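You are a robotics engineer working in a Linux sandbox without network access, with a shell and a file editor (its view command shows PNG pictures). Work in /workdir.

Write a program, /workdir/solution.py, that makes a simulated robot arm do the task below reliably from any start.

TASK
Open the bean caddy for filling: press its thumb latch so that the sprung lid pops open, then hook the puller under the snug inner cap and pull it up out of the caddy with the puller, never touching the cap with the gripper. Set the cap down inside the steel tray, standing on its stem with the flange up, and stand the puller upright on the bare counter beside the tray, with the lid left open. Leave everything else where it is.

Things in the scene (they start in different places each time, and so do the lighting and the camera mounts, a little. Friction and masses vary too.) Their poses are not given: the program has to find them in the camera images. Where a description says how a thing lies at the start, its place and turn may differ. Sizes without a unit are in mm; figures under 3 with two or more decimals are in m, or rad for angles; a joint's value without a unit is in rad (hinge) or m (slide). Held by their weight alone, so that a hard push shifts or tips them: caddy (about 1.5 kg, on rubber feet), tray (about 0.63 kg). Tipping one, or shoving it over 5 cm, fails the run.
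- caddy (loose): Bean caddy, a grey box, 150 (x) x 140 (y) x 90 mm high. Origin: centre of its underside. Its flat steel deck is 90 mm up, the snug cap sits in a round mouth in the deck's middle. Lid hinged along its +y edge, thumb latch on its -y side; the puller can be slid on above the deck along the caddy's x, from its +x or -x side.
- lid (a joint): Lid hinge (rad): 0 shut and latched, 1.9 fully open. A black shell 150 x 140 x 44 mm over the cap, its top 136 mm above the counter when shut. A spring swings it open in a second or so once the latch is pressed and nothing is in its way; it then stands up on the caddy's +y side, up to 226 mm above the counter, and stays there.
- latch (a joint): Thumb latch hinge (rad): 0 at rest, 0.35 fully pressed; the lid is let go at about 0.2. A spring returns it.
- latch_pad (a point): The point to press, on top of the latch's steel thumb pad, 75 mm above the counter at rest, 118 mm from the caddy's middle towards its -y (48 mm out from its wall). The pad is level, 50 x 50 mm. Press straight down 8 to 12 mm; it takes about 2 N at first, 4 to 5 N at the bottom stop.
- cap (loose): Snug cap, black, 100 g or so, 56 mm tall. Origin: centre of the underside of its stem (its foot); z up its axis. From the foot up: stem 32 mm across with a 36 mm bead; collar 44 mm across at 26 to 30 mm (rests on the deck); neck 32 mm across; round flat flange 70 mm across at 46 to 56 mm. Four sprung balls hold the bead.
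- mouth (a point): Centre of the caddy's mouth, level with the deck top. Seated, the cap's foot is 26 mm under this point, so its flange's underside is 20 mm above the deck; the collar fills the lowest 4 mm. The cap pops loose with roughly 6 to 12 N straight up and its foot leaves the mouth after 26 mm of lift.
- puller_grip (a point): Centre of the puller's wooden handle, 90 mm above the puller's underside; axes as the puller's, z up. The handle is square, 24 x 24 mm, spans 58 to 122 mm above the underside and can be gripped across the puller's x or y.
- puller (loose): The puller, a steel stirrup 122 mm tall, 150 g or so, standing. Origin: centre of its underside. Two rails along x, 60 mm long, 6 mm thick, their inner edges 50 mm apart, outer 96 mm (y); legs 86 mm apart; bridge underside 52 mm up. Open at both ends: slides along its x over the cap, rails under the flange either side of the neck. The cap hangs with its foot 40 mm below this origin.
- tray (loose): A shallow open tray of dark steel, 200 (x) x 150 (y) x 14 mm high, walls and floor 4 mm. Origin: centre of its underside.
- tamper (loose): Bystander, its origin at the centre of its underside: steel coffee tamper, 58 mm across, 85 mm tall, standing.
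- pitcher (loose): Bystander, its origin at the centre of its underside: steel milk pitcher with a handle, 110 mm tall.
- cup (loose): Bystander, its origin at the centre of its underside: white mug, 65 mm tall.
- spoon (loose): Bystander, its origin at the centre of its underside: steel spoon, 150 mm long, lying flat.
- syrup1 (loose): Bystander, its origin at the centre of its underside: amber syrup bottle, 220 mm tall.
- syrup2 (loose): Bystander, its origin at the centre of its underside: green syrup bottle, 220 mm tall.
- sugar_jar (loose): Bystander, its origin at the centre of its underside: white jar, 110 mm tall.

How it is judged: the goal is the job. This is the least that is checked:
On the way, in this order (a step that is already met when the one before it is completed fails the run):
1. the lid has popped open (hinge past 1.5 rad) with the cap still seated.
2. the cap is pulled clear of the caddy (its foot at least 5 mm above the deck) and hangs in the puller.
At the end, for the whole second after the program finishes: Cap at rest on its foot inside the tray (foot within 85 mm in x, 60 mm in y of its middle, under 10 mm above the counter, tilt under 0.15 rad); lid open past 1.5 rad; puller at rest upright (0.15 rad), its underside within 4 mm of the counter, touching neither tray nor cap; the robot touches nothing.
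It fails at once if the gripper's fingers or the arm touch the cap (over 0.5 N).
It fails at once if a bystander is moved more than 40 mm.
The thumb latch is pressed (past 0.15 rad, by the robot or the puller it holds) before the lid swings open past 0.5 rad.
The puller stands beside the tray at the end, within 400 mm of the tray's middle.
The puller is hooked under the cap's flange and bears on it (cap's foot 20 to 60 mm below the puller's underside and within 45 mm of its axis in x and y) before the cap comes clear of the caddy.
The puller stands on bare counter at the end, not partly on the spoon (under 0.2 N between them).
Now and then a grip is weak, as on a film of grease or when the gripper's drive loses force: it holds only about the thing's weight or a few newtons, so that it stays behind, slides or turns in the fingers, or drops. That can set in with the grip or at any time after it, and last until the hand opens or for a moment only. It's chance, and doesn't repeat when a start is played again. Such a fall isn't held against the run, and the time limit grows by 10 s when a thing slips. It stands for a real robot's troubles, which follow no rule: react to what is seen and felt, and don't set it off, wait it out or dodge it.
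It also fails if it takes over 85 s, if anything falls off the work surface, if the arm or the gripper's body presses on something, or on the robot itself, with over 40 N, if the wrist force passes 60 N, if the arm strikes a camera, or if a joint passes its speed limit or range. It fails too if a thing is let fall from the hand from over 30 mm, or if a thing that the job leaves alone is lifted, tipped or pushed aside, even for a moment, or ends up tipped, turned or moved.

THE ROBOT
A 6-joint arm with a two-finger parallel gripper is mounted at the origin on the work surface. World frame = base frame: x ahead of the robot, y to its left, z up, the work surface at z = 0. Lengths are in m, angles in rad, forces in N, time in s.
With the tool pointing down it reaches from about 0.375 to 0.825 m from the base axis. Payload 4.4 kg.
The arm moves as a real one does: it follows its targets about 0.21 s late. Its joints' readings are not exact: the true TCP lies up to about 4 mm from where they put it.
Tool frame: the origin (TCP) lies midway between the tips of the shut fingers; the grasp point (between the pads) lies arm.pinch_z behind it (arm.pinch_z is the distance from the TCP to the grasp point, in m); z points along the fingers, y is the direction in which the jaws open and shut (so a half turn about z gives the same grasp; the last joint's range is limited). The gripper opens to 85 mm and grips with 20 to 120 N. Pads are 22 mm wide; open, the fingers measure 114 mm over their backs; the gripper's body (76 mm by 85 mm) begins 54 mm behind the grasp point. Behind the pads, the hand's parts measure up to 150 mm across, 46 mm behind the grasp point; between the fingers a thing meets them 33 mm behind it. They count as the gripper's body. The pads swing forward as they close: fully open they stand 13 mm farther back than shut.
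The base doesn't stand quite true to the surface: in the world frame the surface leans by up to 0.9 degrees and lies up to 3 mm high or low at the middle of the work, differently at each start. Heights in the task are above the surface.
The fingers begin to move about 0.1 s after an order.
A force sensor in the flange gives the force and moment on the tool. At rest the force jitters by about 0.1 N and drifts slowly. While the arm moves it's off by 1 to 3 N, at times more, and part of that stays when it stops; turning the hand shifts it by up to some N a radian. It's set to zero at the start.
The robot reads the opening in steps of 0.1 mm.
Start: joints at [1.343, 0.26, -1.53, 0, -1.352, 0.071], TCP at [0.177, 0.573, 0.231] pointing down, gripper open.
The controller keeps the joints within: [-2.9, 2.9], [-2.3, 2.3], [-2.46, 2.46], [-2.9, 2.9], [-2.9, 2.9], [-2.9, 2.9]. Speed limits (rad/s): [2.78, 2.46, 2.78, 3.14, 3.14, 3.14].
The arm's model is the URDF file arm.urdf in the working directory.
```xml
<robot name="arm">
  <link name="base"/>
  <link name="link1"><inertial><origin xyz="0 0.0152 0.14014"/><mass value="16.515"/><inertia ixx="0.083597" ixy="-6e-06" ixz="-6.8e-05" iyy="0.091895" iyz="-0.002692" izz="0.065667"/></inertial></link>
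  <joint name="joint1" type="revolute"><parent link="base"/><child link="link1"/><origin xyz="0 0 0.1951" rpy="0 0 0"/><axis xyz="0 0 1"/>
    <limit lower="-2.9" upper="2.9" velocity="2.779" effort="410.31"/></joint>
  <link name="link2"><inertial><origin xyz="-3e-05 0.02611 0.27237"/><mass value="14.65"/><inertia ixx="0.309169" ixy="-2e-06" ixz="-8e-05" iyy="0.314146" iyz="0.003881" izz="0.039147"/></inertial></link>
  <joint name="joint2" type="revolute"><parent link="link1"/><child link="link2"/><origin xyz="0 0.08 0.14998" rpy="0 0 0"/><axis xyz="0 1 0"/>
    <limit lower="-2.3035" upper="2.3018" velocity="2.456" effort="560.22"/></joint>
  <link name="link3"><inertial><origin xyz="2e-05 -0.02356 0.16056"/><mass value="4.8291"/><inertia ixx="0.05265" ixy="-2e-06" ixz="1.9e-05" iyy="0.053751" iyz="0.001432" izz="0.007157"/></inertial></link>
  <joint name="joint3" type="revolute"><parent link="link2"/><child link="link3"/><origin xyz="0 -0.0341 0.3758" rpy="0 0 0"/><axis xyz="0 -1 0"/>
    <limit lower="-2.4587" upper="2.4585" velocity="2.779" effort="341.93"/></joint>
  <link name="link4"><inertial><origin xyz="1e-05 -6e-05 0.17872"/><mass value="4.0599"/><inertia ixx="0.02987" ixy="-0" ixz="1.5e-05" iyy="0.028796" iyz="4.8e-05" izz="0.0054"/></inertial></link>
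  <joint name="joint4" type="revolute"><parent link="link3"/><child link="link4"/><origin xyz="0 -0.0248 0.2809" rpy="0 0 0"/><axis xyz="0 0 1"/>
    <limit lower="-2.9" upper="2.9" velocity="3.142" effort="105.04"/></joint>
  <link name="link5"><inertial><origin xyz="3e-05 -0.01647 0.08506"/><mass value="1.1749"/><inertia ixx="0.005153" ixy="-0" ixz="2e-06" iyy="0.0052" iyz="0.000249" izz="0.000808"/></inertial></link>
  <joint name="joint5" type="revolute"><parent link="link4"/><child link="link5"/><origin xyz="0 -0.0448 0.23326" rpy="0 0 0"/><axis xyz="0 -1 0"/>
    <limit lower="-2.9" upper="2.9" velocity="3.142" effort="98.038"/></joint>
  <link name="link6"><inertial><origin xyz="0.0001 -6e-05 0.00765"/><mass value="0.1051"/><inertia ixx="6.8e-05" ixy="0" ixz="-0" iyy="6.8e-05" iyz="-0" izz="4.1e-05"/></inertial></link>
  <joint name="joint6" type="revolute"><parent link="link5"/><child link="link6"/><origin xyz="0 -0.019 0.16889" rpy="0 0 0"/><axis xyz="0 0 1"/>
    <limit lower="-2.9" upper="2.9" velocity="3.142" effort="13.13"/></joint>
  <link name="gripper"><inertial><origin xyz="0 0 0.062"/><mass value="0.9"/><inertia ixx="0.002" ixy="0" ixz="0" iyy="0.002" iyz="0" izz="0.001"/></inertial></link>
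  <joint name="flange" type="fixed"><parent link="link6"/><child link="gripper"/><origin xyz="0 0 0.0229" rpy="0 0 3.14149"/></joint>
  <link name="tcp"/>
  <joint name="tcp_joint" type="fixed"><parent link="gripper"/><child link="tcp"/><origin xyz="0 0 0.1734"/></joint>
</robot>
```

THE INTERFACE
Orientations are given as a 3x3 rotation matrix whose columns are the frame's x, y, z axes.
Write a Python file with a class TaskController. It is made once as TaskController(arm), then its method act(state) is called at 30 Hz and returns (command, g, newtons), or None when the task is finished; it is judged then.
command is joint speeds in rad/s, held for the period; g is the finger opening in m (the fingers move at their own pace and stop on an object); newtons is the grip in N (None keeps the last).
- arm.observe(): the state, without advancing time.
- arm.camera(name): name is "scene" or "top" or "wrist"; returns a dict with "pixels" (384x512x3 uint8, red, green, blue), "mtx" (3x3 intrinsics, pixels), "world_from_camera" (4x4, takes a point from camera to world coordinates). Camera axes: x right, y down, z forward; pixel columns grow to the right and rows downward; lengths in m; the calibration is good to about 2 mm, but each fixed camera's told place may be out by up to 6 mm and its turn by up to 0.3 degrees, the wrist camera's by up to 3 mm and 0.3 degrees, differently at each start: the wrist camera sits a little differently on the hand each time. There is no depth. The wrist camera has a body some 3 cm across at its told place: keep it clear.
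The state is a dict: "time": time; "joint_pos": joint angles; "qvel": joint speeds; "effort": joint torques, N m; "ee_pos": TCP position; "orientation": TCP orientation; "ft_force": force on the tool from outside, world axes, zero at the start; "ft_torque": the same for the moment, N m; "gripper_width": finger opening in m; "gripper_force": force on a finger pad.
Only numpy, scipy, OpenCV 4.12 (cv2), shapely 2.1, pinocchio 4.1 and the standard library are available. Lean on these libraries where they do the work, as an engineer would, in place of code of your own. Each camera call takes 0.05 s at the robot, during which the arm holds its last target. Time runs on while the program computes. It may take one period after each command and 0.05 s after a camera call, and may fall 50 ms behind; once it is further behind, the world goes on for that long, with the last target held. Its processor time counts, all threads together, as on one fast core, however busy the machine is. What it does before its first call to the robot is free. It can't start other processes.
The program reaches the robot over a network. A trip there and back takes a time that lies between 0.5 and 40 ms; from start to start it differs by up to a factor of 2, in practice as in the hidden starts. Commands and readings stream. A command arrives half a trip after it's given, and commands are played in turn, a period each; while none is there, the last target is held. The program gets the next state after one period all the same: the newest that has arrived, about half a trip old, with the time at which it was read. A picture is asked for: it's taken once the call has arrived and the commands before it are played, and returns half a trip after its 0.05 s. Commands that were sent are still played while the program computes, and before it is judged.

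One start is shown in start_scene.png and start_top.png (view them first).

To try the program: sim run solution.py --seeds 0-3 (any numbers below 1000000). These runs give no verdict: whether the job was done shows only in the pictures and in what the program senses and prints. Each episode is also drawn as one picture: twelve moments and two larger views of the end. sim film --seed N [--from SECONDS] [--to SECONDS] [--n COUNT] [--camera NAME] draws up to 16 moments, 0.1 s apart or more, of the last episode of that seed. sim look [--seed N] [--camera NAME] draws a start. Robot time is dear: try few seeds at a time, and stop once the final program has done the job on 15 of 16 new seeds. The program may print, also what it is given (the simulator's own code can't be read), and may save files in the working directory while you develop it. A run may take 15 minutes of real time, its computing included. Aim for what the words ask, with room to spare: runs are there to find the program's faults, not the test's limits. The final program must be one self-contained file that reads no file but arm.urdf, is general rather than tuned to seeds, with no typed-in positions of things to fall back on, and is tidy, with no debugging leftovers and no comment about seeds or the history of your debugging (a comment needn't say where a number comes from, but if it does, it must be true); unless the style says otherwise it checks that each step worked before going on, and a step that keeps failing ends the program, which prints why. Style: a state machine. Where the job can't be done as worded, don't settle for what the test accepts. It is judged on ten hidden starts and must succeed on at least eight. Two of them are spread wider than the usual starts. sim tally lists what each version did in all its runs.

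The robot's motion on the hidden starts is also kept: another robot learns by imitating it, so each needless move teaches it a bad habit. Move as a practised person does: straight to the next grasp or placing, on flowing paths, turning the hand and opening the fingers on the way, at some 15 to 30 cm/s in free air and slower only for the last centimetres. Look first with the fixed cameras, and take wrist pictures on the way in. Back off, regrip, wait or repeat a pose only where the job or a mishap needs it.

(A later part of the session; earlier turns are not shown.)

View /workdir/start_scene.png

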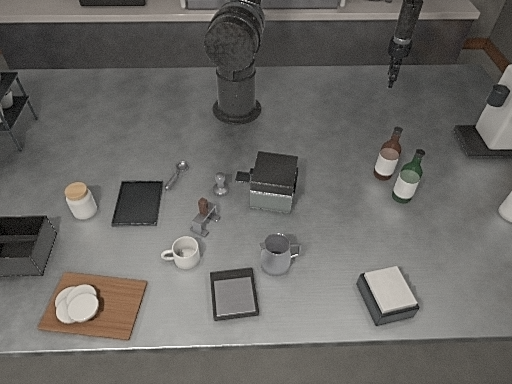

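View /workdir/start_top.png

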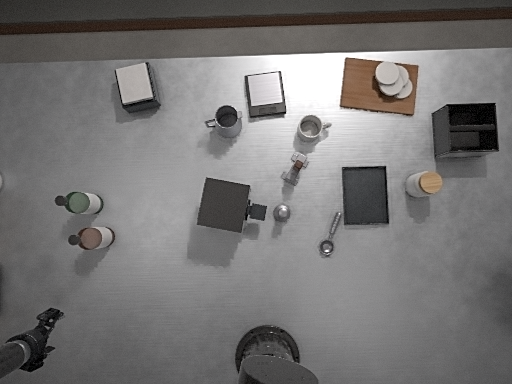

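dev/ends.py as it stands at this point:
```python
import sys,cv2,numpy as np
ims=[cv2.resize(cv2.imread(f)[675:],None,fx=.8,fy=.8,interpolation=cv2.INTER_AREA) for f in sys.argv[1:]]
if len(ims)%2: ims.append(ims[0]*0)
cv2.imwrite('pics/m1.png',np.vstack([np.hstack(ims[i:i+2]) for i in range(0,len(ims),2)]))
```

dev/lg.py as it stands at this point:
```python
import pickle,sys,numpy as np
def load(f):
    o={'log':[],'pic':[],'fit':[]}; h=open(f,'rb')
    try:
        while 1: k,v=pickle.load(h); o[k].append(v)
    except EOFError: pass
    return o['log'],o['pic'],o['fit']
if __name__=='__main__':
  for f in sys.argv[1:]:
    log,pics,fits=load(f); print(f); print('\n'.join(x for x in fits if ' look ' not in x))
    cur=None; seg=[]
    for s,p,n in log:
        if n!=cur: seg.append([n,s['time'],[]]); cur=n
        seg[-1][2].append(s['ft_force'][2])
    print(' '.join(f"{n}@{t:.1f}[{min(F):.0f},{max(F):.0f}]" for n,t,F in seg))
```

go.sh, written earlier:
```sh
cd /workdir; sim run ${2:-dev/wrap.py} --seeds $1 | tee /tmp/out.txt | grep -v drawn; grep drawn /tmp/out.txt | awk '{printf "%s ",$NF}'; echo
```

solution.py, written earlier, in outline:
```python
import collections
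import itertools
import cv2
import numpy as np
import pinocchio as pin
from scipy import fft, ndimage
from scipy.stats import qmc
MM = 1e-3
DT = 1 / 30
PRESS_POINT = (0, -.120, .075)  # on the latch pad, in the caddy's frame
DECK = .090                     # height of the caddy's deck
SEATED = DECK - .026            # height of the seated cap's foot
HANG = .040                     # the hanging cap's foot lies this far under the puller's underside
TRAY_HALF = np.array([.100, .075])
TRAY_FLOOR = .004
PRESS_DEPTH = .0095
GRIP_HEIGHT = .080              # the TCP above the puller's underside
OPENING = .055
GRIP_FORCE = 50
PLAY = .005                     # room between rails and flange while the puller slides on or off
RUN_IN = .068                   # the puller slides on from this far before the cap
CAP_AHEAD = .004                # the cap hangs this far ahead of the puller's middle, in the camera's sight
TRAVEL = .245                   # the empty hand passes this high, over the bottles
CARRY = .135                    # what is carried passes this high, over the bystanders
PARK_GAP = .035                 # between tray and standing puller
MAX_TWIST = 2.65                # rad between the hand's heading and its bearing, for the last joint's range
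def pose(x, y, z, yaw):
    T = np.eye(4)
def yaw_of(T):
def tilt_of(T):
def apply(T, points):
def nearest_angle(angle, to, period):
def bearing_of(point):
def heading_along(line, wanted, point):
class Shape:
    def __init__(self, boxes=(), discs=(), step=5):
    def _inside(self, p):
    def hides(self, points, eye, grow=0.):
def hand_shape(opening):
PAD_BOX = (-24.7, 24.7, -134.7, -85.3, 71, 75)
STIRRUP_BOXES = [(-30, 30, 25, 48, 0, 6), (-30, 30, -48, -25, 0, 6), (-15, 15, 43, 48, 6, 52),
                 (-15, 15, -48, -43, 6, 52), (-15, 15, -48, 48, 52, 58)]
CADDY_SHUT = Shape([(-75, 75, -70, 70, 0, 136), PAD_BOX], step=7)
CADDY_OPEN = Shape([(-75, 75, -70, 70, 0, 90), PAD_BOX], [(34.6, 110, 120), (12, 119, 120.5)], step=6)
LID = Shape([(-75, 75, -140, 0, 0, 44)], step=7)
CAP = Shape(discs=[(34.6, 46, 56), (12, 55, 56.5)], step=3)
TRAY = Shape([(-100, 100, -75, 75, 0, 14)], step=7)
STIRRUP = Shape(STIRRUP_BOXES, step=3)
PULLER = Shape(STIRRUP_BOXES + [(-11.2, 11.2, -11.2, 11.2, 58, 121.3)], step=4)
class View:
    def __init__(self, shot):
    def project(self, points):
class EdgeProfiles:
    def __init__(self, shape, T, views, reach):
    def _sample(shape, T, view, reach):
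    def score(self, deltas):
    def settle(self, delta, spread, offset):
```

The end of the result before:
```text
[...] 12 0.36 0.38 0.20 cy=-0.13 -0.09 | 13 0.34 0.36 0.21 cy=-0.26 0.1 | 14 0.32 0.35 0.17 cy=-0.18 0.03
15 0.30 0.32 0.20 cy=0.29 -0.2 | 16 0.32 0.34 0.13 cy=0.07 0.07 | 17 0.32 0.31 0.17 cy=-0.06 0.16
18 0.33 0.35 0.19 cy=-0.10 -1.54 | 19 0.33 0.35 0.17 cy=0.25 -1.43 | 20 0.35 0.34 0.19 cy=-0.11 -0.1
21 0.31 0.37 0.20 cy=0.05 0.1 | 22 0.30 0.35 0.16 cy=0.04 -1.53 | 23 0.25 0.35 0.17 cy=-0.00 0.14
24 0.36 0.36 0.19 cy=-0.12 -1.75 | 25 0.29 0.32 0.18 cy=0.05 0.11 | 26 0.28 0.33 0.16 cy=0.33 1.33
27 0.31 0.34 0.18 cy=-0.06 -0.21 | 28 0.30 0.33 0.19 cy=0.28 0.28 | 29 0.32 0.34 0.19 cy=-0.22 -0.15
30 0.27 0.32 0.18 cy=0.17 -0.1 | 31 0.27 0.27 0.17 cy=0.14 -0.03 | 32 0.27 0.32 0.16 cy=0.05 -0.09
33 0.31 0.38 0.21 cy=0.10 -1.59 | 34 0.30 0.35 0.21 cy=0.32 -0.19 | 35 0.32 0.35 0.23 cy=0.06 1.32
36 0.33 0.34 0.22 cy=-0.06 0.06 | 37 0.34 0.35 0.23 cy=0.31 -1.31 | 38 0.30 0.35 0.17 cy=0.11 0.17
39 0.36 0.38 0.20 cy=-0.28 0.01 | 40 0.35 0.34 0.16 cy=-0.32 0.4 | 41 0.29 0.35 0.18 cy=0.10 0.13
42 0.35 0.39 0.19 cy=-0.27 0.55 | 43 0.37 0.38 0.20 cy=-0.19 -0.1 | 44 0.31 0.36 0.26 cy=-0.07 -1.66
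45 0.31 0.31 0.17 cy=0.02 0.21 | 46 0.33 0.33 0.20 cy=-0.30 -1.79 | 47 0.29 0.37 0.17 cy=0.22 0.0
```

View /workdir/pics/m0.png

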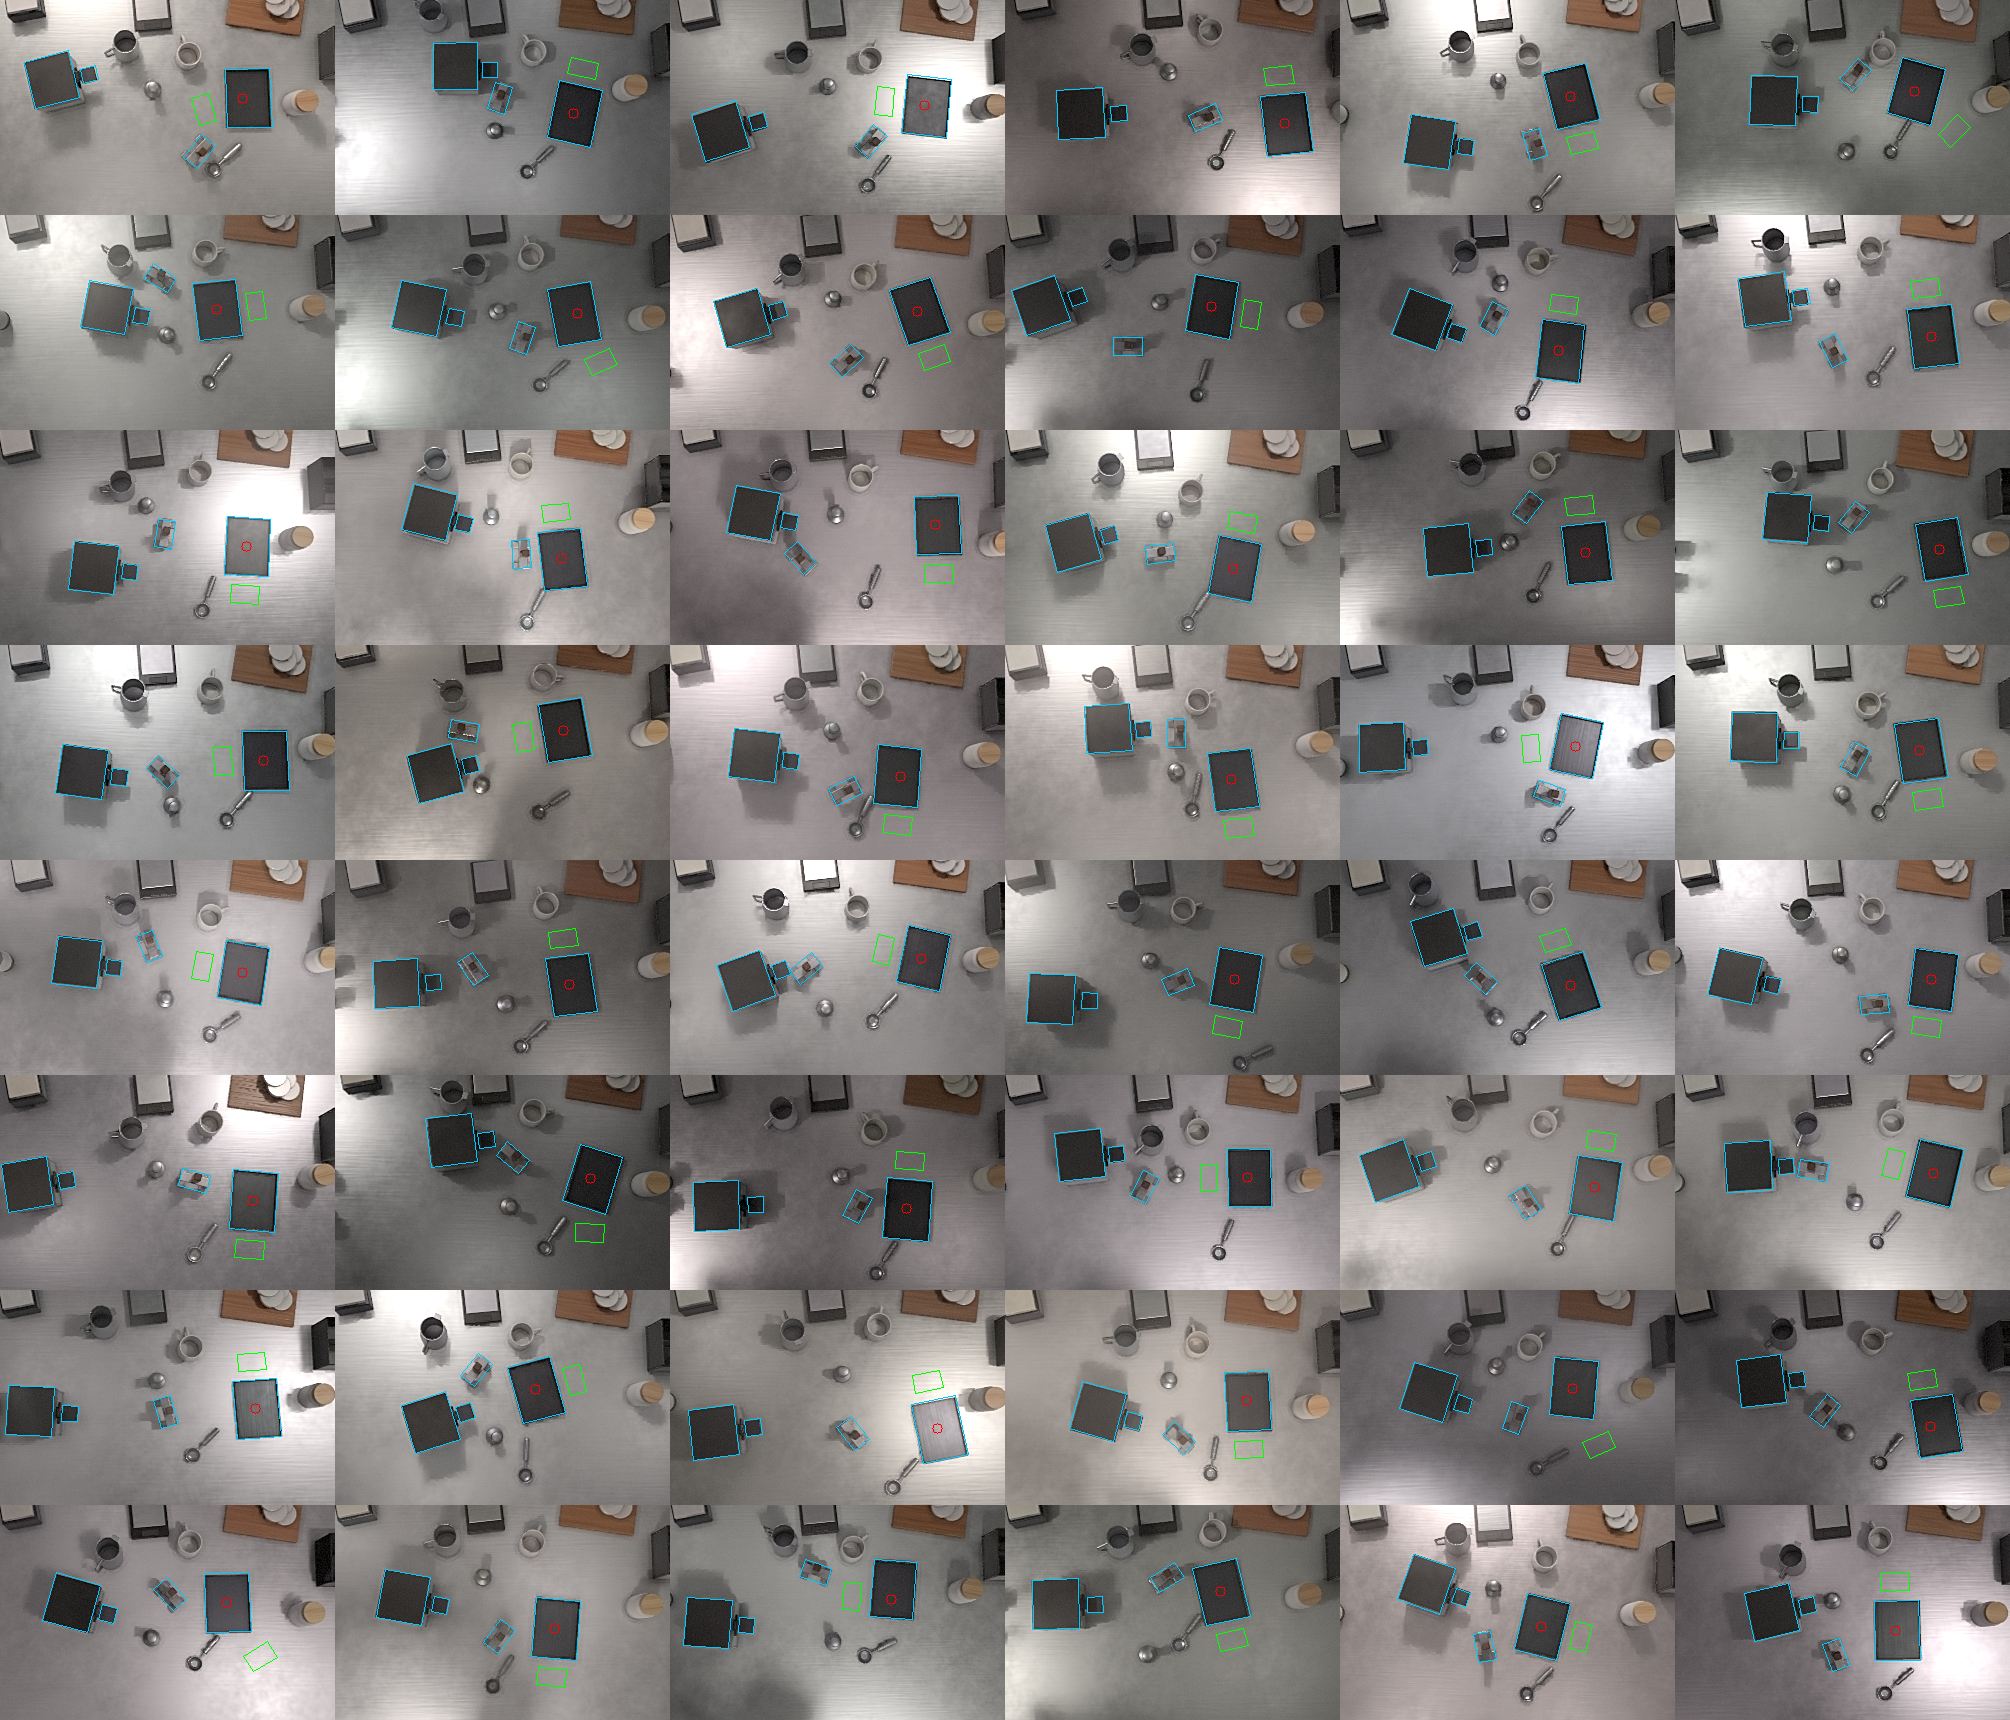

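```bash
cd /workdir; echo '{"4424":["deliver",1.3,0.4,0.0245],"4407":["deliver",2.6,0.4,0.0245],"4807":["slide_on",0.6,0.4,0.0245],"4186":["slide_off",0.2,0.4,0.0245],"4688":["park",0.3,0.4,0.0245],"4533":["carry",1.2,0.09,0.0245]}' > dev/plan.json
bash dev/go.sh 4-9 dev/drop.py; python3 dev/ends.py $(grep -o '/workdir/pics.*png' /tmp/out.txt)
```

View /workdir/pics/m1.png

```text
seed 4: ran (39.45 s, 0.07 s of it while the program computed)
  peaks (forces smoothed over 0.04 s; joint_speed as a share of its limit): {'wrist_N': 34.27, 'joint_speed': 0.49}
  printed:
    log data/s4424_160_1.pkl
    plan ['deliver', 1.3, 0.4, 0.0245]
     15.5 s  the puller has slipped out of the fingers
     24.0 s  the grip is weak: putting the puller down
    rise -0.0 at 0.5 floor 0.5; rise 2.5 at -3.1 floor -0.6; rise 3.9 at -5.6 floor -1.5;  38.0 s  finished
seed 5: ran (25.83 s, 0.26 s of it while the program computed)
  peaks (forces smoothed over 0.04 s; joint_speed as a share of its limit): {'wrist_N': 30.62, 'joint_speed': 0.49}
  printed:
    log data/s4407_218_1.pkl
    plan ['deliver', 2.6, 0.4, 0.0245]
     17.4 s  the puller has slipped out of the fingers
     24.4 s  giving up: the cap has fallen out of the puller
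seed 6: ran (35.78 s, 0.22 s of it while the program computed)
  peaks (forces smoothed over 0.04 s; joint_speed as a share of its limit): {'wrist_N': 13.9, 'joint_speed': 0.54}
  printed:
    log data/s4807_84_1.pkl
    plan ['slide_on', 0.6, 0.4, 0.0245]
     12.1 s  the grip is weak: putting the puller down
     12.2 s  the puller has slipped out of the fingers
     19.7 s  the grip is weak: putting the puller down
    rise -0.0 at 1.1 floor 0.4; rise 2.8 at -3.0 floor -0.7;  34.3 s  finished
seed 7: ran (23.34 s, 0.18 s of it while the program computed)
  peaks (forces smoothed over 0.04 s; joint_speed as a share of its limit): {'wrist_N': 55.87, 'joint_speed': 0.47}
  printed:
    log data/s4186_15_1.pkl
    plan ['slide_off', 0.2, 0.4, 0.0245]
    rise -0.0 at -0.9 floor -1.0; rise 0.0 at -4.5 floor -4.7; rise 2.4 at -8.4 floor -6.2; rise 4.8 at -10.6 floor -6.0;  21.9 s  finished
seed 8: ran (28.57 s, 0.14 s of it while the program computed)
  peaks (forces smoothed over 0.04 s; joint_speed as a share of its limit): {'wrist_N': 19.21, 'joint_speed': 0.6}
  printed:
    log data/s4688_358_1.pkl
    plan ['park', 0.3, 0.4, 0.0245]
      8.2 s  the grip is weak: putting the puller down
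      8.3 s  the puller has slipped out of the fingers
    rise 0.0 at -1.2 floor -1.4; rise 2.7 at -4.9 floor -2.4;  23.4 s  the puller has slipped out of the fingers
     27.0 s  giving up: the puller is not seen standing anywhere
seed 9: ran (35.78 s, 0.18 s of it while the program computed)
  peaks (forces smoothed over 0.04 s; joint_speed as a share of its limit): {'wrist_N': 28.75, 'joint_speed': 0.61}
  printed:
    log data/s4533_318_1.pkl
    plan ['carry', 1.2, 0.09, 0.0245]
      9.0 s  the puller has slipped out of the fingers
     22.0 s  the cap did not come with the puller
     26.1 s  the cap did not come with the puller
     30.2 s  the cap did not come with the puller
     34.3 s  the cap did not come with the puller
     34.3 s  giving up: the step 'carry' keeps failing
6 run
/workdir/pics/film_111_4.png /workdir/pics/film_111_5.png /workdir/pics/film_111_6.png /workdir/pics/film_111_7.png /workdir/pics/film_111_8.png /workdir/pics/film_111_9.png
```

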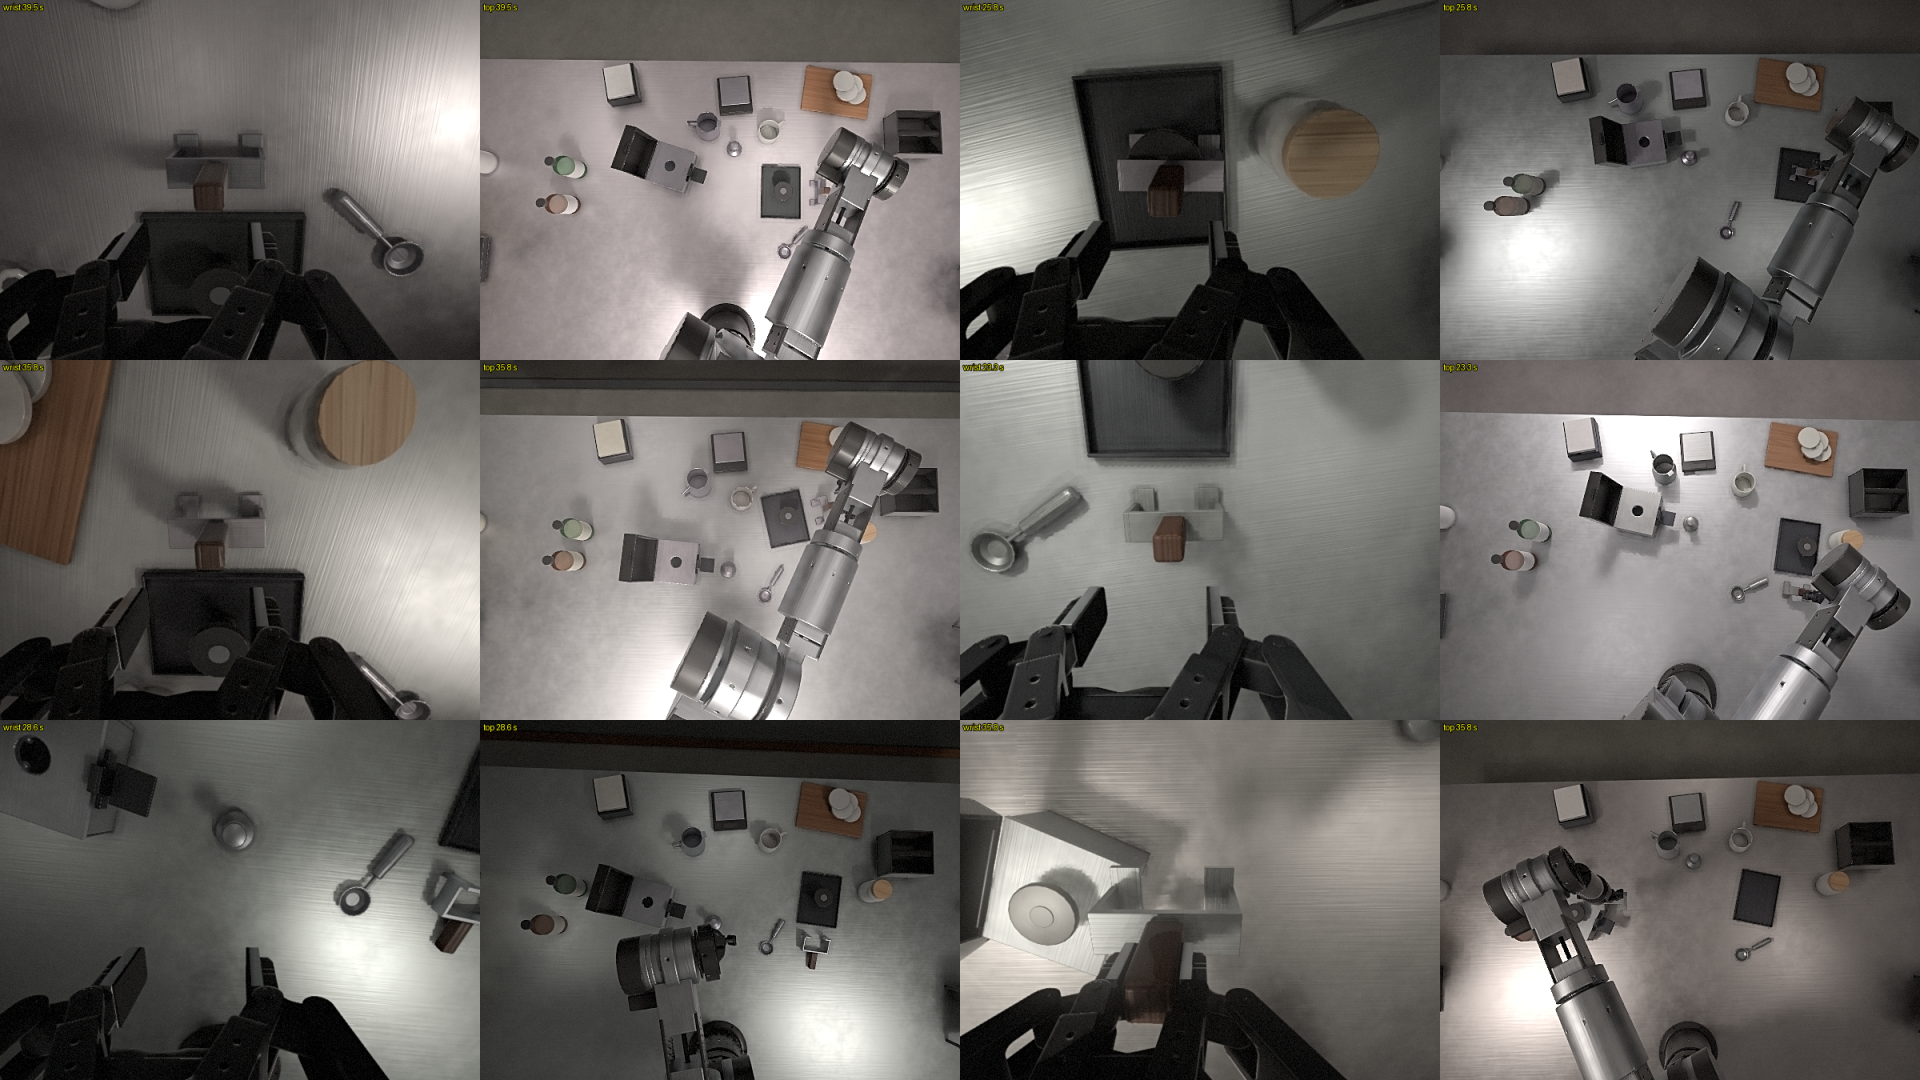

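```bash
cd /workdir; cat > dev/gf.py <<'E'
import sys; sys.path.insert(0,'dev')
from lg import *
for f in sys.argv[1:]:
    log,_,fits=load(f); print(f); seg=[]; cur=None
    for s,p,n in log:
        k=(n,'weak' if .02<s['gripper_width']<.0243 and s['gripper_force']<40 else '')
        if k!=cur: seg.append([k,s['time'],[],[]]); cur=k
        seg[-1][2].append(s['ft_force'][2]); seg[-1][3].append(s['gripper_force'])
    print('  ',' '.join(f"{k[0]}@{t:.1f}[{min(F):.0f},{max(F):.0f}]"+(f"WEAK{len(G)}:{min(G):.0f}" if k[1] else '') for k,t,F,G in seg if len(F)>1 or not k[1]))
E
python3 dev/gf.py $(grep -o 'data/s.*pkl' /tmp/out.txt); python3 dev/lg.py data/s4533_318_1.pkl | awk '$1>8 && $1<23'; python3 dev/lg.py data/s4407_218_1.pkl | awk '$1>17';  python3 dev/lg.py data/s4424_160_1.pkl | awk '$1>21 && $1<25' | head -12; python3 dev/lg.py data/s4807_84_1.pkl | awk '$1>12.5 && $1<20' | head -30; sim film --seed 9 --from 8.4 --to 20 --n 16
```

```text
data/s4424_160_1.pkl
   press@0.0[-1,1] press@0.8[-3,5] fetch@4.5[-2,5] fetch@5.2[-1,2] carry@8.2[-3,12] slide_on@11.2[-2,-0] pull@12.2[-15,-0] deliver@13.6[-5,2] deliver@15.5[1,1] search@15.5[-1,1] search@15.8[-3,2] fetch@18.7[-1,2] rehook@22.4[-1,18] rehook@22.7[-2,-0]WEAK38:7 regrip@24.0[-2,-0]WEAK37:11 regrip@25.3[-0,-0] fetch@25.3[-1,2] rehook@27.2[-3,22] slide_on@28.8[-2,-1] pull@29.2[-5,-1] deliver@30.6[-4,-0] set_down@32.8[-4,-1] slide_off@33.9[-3,-1] park@35.2[-3,36] check@37.1[-2,2] @38.0[0,0]
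data/s4407_218_1.pkl
   press@0.0[-1,1] press@0.9[-2,5] fetch@5.2[-1,5] fetch@6.0[-2,2] carry@9.0[-3,31] slide_on@11.8[-2,-0] pull@12.8[-16,-1] deliver@14.2[-5,2] deliver@17.4[2,2] search@17.4[-1,1] search@17.7[-2,2] fetch@21.3[-2,2] finish_move@24.4[-2,0] @24.5[-1,-1]
data/s4807_84_1.pkl
   press@0.0[-0,2] press@0.9[-3,5] fetch@4.6[-3,5] fetch@5.4[-1,2] carry@7.9[-4,13] slide_on@11.0[-2,1] regrip@12.1[0,1] regrip@12.2[0,0] search@12.2[-0,0] search@12.5[-2,2] fetch@15.3[-2,2] rehook@18.8[1,14] rehook@19.2[-2,1]WEAK15:19 regrip@19.7[-2,2]WEAK43:19 regrip@21.3[0,0] fetch@21.3[-1,1] rehook@23.4[-2,14] slide_on@24.2[-2,-0] pull@25.0[-14,-1] deliver@26.3[-5,-1] set_down@29.2[-4,-2] slide_off@30.2[-2,-1] park@31.5[-3,0] check@33.4[-1,1] @34.3[0,0]
data/s4186_15_1.pkl
   press@0.0[-1,0] press@0.8[-3,6] fetch@4.9[-2,6] fetch@5.7[-2,2] carry@8.0[-5,25] slide_on@10.8[-3,-1] pull@11.9[-13,-1] deliver@13.2[-5,0] set_down@16.9[-3,-1] slide_off@18.3[-3,20] park@19.7[-2,69] check@21.2[-3,2] @21.9[2,2]
data/s4688_358_1.pkl
   press@0.0[-1,1] press@0.8[-2,4] fetch@4.2[-3,5] fetch@5.0[-2,2] carry@7.6[1,20] carry@7.9[-3,-1]WEAK10:5 search@8.3[-0,0] search@8.6[-1,1] fetch@9.0[-1,1] carry@10.8[-4,16] slide_on@14.2[-3,-1] pull@15.3[-16,-1] deliver@16.6[-4,-0] set_down@20.4[-3,-1] slide_off@21.4[-2,-1] park@22.5[-3,1] park@23.4[-0,-0] search@23.4[-1,1] search@23.7[-3,2] finish_move@27.0[-0,0] @27.3[0,0]
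data/s4533_318_1.pkl
   press@0.0[-0,2] press@0.8[-2,4] fetch@4.5[-2,5] fetch@5.2[-2,2] carry@7.5[-4,23] carry@9.0[-0,-0] search@9.0[-3,-0] search@9.3[-3,2] fetch@12.5[-2,1] carry@16.8[-9,28] slide_on@19.6[-6,-1] pull@20.7[-3,-1] carry@22.0[-3,0] slide_on@23.7[-3,-1] pull@24.8[-3,-1] carry@26.1[-4,1] slide_on@27.8[-3,-1] pull@28.9[-2,-1] carry@30.2[-3,-0] slide_on@31.9[-2,-1] pull@33.0[-3,-1] finish_move@34.3[-2,-1] @34.5[-2,-2]
8.1 carry STIRRUP c=0.22 d=[-0.3 -1.1  0.2] z=35.1 held=[-1.3  1.4 81. ] p=0.008
9.7 search PULLER c=0.01 d=[-1.1 14.3  0.1] z=-2.9
12.5 search PULLER c=0.15 d=[ 0.4 -4.   0. ] z=-3.0
12.5 search PULLER c=0.13 d=[ 8.9 -1.2  0. ] z=-3.0
12.5 search PULLER c=0.08 d=[-7.9 -1.7  0. ] z=87.0
12.5 search PULLER c=0.05 d=[-8.   5.2  0. ] z=87.0
12.5 search PULLER c=0.11 d=[-3.  6.  0.] z=87.0
12.5 search PULLER c=0.06 d=[ 6.9 -4.8  0. ] z=87.0
12.5 search PULLER c=0.15 d=[4.6 3.3 0. ] z=87.0
12.5 search PULLER c=0.05 d=[ 2.  -9.9  0. ] z=87.0
15.3 fetch PULLER c=0.21 d=[ 0.8  7.3 -1.4] z=-4.4
17.4 carry STIRRUP c=0.23 d=[ 0.4 -1.   0.4] z=35.7 held=[-0.1  1.7 80.3] p=0.007
18.5 carry STIRRUP c=0.23 d=[6.1 0.1 1.1] z=138.4 held=[ 6.1  1.6 79.3] p=-0.034
18.5 carry CADDY_OPEN c=0.02 d=[-3.9  6.2 -0.3] z=-7.0
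19.4 carry STIRRUP c=0.24 d=[ 0.4  0.2 -0.7] z=97.3 held=[ 6.5  1.5 80. ] p=-0.049
19.4 carry CADDY_OPEN c=0.01 d=[-4.   5.2  0. ] z=-6.6
21.5 pull STIRRUP c=0.25 d=[0.1 0.3 0.6] z=106.0 held=[ 6.6  1.2 79.4] p=-0.047
22.0 pull STIRRUP c=0.25 d=[ 0.2 -0.  -0.3] z=134.6 held=[ 6.8  1.2 79.7] p=-0.053
22.0 pull CAP c=0.02 d=[0.3 1.1 0. ] z=57.3
22.0 pull CAP c=0.01 d=[6.5 8.  0. ] z=95.2
22.0 carry STIRRUP c=0.24 d=[ 0.5 -0.  -0.8] z=140.8 held=[ 7.4  1.2 80.5] p=-0.066
22.7 carry STIRRUP c=0.22 d=[0. 0. 0.] z=134.2 held=[ 7.4  1.2 80.4] p=-0.066
22.7 carry CADDY_OPEN c=0.01 d=[ 1.2  5.7 -0.7] z=-7.4
data/s4407_218_1.pkl
18.1 search PULLER c=0.08 d=[2.9 1.4 0.7] z=-2.1
21.3 search PULLER c=0.16 d=[-0.8 -3.4  0. ] z=-6.8
21.3 search PULLER c=0.15 d=[4.  4.3 0. ] z=-6.8
21.3 search PULLER c=0.02 d=[-15.    1.6   0. ] z=83.2
21.3 search PULLER c=0.04 d=[ 5.5 -3.   0. ] z=83.2
21.3 search PULLER c=0.15 d=[1.5 8.8 0. ] z=83.2
21.3 search PULLER c=0.04 d=[-4.  12.7  0. ] z=83.2
21.3 search PULLER c=0.05 d=[-16.  -11.9   0. ] z=83.2
21.3 search PULLER c=0.05 d=[ 1.1 -2.2  0. ] z=83.2
24.4 fetch PULLER c=0.22 d=[-2.8 -3.  -1.5] z=-8.3
24.4 fetch CAP c=0.05 d=[ -3.4 -14.2   0. ] z=-2.9
24.4 fetch CAP c=0.07 d=[-8.3  6.8  0. ] z=-2.9
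press@0.0[-2,5] fetch@5.2[-2,5] carry@9.0[-3,31] slide_on@11.8[-2,-0] pull@12.8[-16,-1] deliver@14.2[-5,2] search@17.4[-2,2] fetch@21.3[-2,2] finish_move@24.4[-2,0] @24.5[-1,-1]
24.0 rehook STIRRUP c=0.05 d=[  3.   -2.5 -11.6] z=22.7 held=[ 2.6  3.5 92.8] p=0.031
24.0 rehook STIRRUP c=0.05 d=[  3.   -2.5 -11.6] z=22.7 held=[ 2.6  3.5 92.8] p=0.031
24.0 rehook STIRRUP c=0.06 d=[ -1.5  -0.9 -10.5] z=24.2 held=[ 9.1  1.8 91.3] p=-0.036
24.0 rehook STIRRUP c=0.02 d=[ 4.3 -0.5  1.2] z=35.4 held=[-6.   1.4 80. ] p=0.079
24.0 rehook STIRRUP c=0.11 d=[  0.    1.3 -14. ] z=7.3 held=[ -0.4  -0.4 108.2] p=0.027
24.0 rehook STIRRUP c=0.08 d=[-3.1 -1.8 -9.6] z=11.9 held=[  7.3   2.8 103.6] p=-0.073
24.0 rehook STIRRUP c=0.05 d=[ 3.8 -2.2 -7.7] z=13.7 held=[ -7.5   3.1 101.7] p=0.159
24.0 rehook STIRRUP c=0.15 d=[-0.6  1.1 -5.2] z=3.0 held=[ -1.1  -0.2 112.4] p=0.014
24.0 rehook STIRRUP c=0.13 d=[-6.3  1.7 -6.4] z=1.7 held=[  3.8  -0.7 113.7] p=-0.074
24.0 rehook STIRRUP c=0.10 d=[ 2.3  1.8 -7.4] z=1.2 held=[ -8.9  -0.8 114.3] p=0.128
24.0 rehook STIRRUP c=0.15 d=[-0.6  1.2  7.7] z=2.9 held=[ -1.1  -0.2 112.5] p=0.013
24.0 rehook STIRRUP c=0.12 d=[-5.1  1.7  6.3] z=1.5 held=[  3.8  -0.7 113.9] p=-0.076
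13.1 search PULLER c=0.07 d=[-12.6  -1.2   0.7] z=93.4
15.3 search PULLER c=0.02 d=[ 13.5 -11.4   0. ] z=2.7
15.3 search PULLER c=0.05 d=[3.4 3.8 0. ] z=2.7
15.3 search PULLER c=0.03 d=[9.6 0.2 0. ] z=2.7
15.3 search PULLER c=0.03 d=[16.9 -0.5  0. ] z=2.7
15.3 search PULLER c=0.03 d=[ 1.9 11.   0. ] z=2.7
15.3 search PULLER c=0.08 d=[ 0.3 10.6  0. ] z=2.7
15.3 search PULLER c=0.15 d=[-1.  -2.5  0. ] z=92.7
15.3 search PULLER c=0.20 d=[ 2.9 -1.6  0. ] z=92.7
17.3 fetch PULLER c=0.16 d=[-1.   0.9 -1.2] z=91.5
19.7 rehook STIRRUP c=0.14 d=[ 1.1 -0.2  2.1] z=104.1 held=[-0.   0.3 79. ] p=0.018
picture: /workdir/pics/part_3_9.png
```

View /workdir/pics/part_3_9.png

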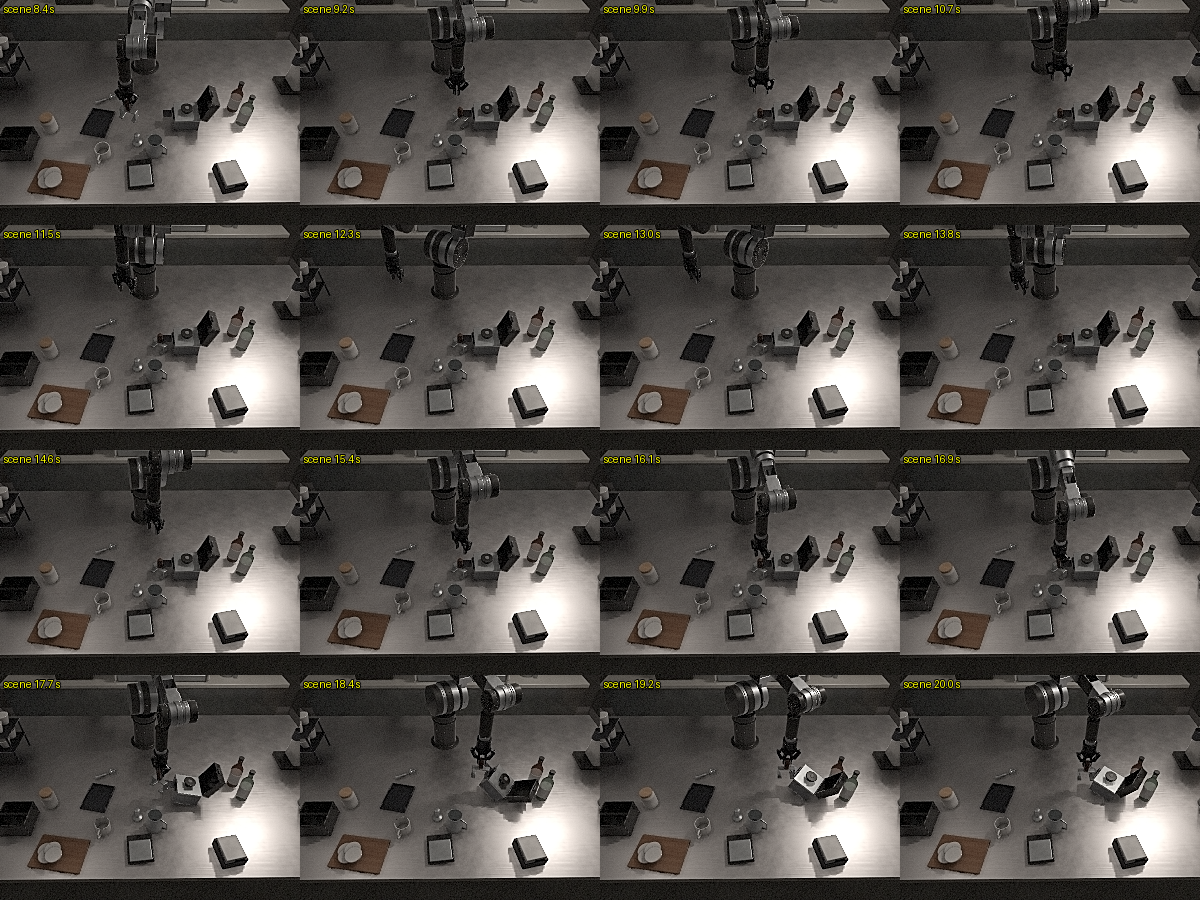

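```bash
cd /workdir; cat > dev/t10.py <<'E'
import sys,pickle,glob; sys.path.insert(0,'.'); sys.path.insert(0,'dev')
from solution import *; from lg import load
from shapely import Polygon, box, union
tc=TaskController(None); D=[]
for f in sorted(glob.glob('data/start*.pkl')):
    d=pickle.load(open(f,'rb')); V=[View(d['top']),View(d['scene'])]
    C,c=tc.caddy_finder.find(*V,.2); P,p=tc.find_puller(V,0)
    fp=Polygon(apply(np.linalg.inv(C)@P,[(.03,.048,0),(-.03,.048,0),(-.03,-.048,0),(.03,-.048,0)])[:,:2])
    D.append((fp.distance(box(-.025,-.135,.025,-.07))*1000,fp.distance(box(-.075,-.07,.075,.07))*1000))
D=np.array(D); print(np.sort(D[:,0])[:14].round(1),np.sort(D[:,1])[:8].round(1))
np.set_printoptions(linewidth=250,suppress=True)
for f in ('4407_218_1','4186_15_1','4807_84_1'):
    log,_,_=load(f'data/s{f}.pkl'); i=[k for k,x in enumerate(log) if x[2]=='carry'][0]
    print(np.array([[s['gripper_force'],s['ft_force'][2],s['gripper_width']*1e4,s['ee_pos'][2]*1e4,p[2]*1e4] for s,p,n in log[i-16:i+14]]).T.round().astype(int))
E
OMP_NUM_THREADS=1 python3 dev/t10.py
```

```text
[ 0.   0.   0.   6.4  8.3 18.3 19.  24.7 27.4 30.8 32.9 44.9 48.9 50.1] [29.4 29.9 38.1 42.5 47.1 47.9 47.9 61.2]
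[[   0    0    0    0    0    0    0    0    0    0    0    0    0    0    0    0   48   50   50   50   50   50   50   50   49   48   49   49   49   49]
 [  -1   -1   -1   -1    0    0    0    0    0    0    0    0    0    0    0    0   22   31   31   31   31   31   31   31   29   14   -1   -1   -3   -3]
 [ 550  550  550  550  550  550  550  550  550  550  515  467  418  368  317  267  235  235  235  235  235  235  235  235  235  235  234  234  234  234]
 [ 899  865  837  815  799  789  783  780  780  779  779  779  778  778  777  777  779  778  778  778  778  778  778  778  778  779  784  793  808  833]
 [ 765  764  763  763  763  763  763  763  763  763  763  763  763  763  763  763  764  766  774  787  810  841  883  935  996 1067 1145 1229 1316 1405]]
[[   0    0    0    0    0    0    0    0    0    0    0    0    0    0    0    0   48   50   50   50   50   50   50   50   49   49   49   49   49   49]
 [  -1   -1    0    0    0    0    0    0    1    0    0    0    0    0    0    0   15   24   25   25   25   25   25   25   13   -2   -2   -3   -5   -3]
 [ 550  550  550  550  550  550  550  550  550  550  515  467  418  368  317  267  235  235  235  235  235  235  235  235  235  235  235  235  235  235]
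 [ 951  914  883  858  839  826  818  815  814  813  813  813  812  812  811  811  812  811  811  811  811  811  811  811  812  814  820  831  849  876]
 [ 803  801  801  801  801  801  801  801  801  801  801  801  801  801  801  801  801  804  811  825  847  878  919  971 1032 1102 1179 1262 1349 1436]]
[[   0    0    0    0    0    0    0    0    0    0    0    0    0    0    0    0   49   51   51   51   51   51   51   51   51   49   49   49   49   49]
 [   1    0    0    0   -1    0   -1    0    0    1    0    0    0    0    0    0    3   12   13   13   13   13   13   13   13    1   -1   -4   -3   -2]
 [ 550  550  550  550  550  550  550  550  550  550  515  467  418  368  317  267  235  235  235  235  235  235  235  235  235  235  235  235  235  235]
 [ 931  897  869  847  831  820  814  811  810  810  809  809  808  808  807  807  807  807  807  807  807  807  807  807  807  807  811  820  836  862]
 [ 796  794  794  794  794  794  794  794  794  794  794  794  794  794  794  794  794  797  804  818  841  872  914  967 1029 1100 1179 1264 1352 1441]]
```

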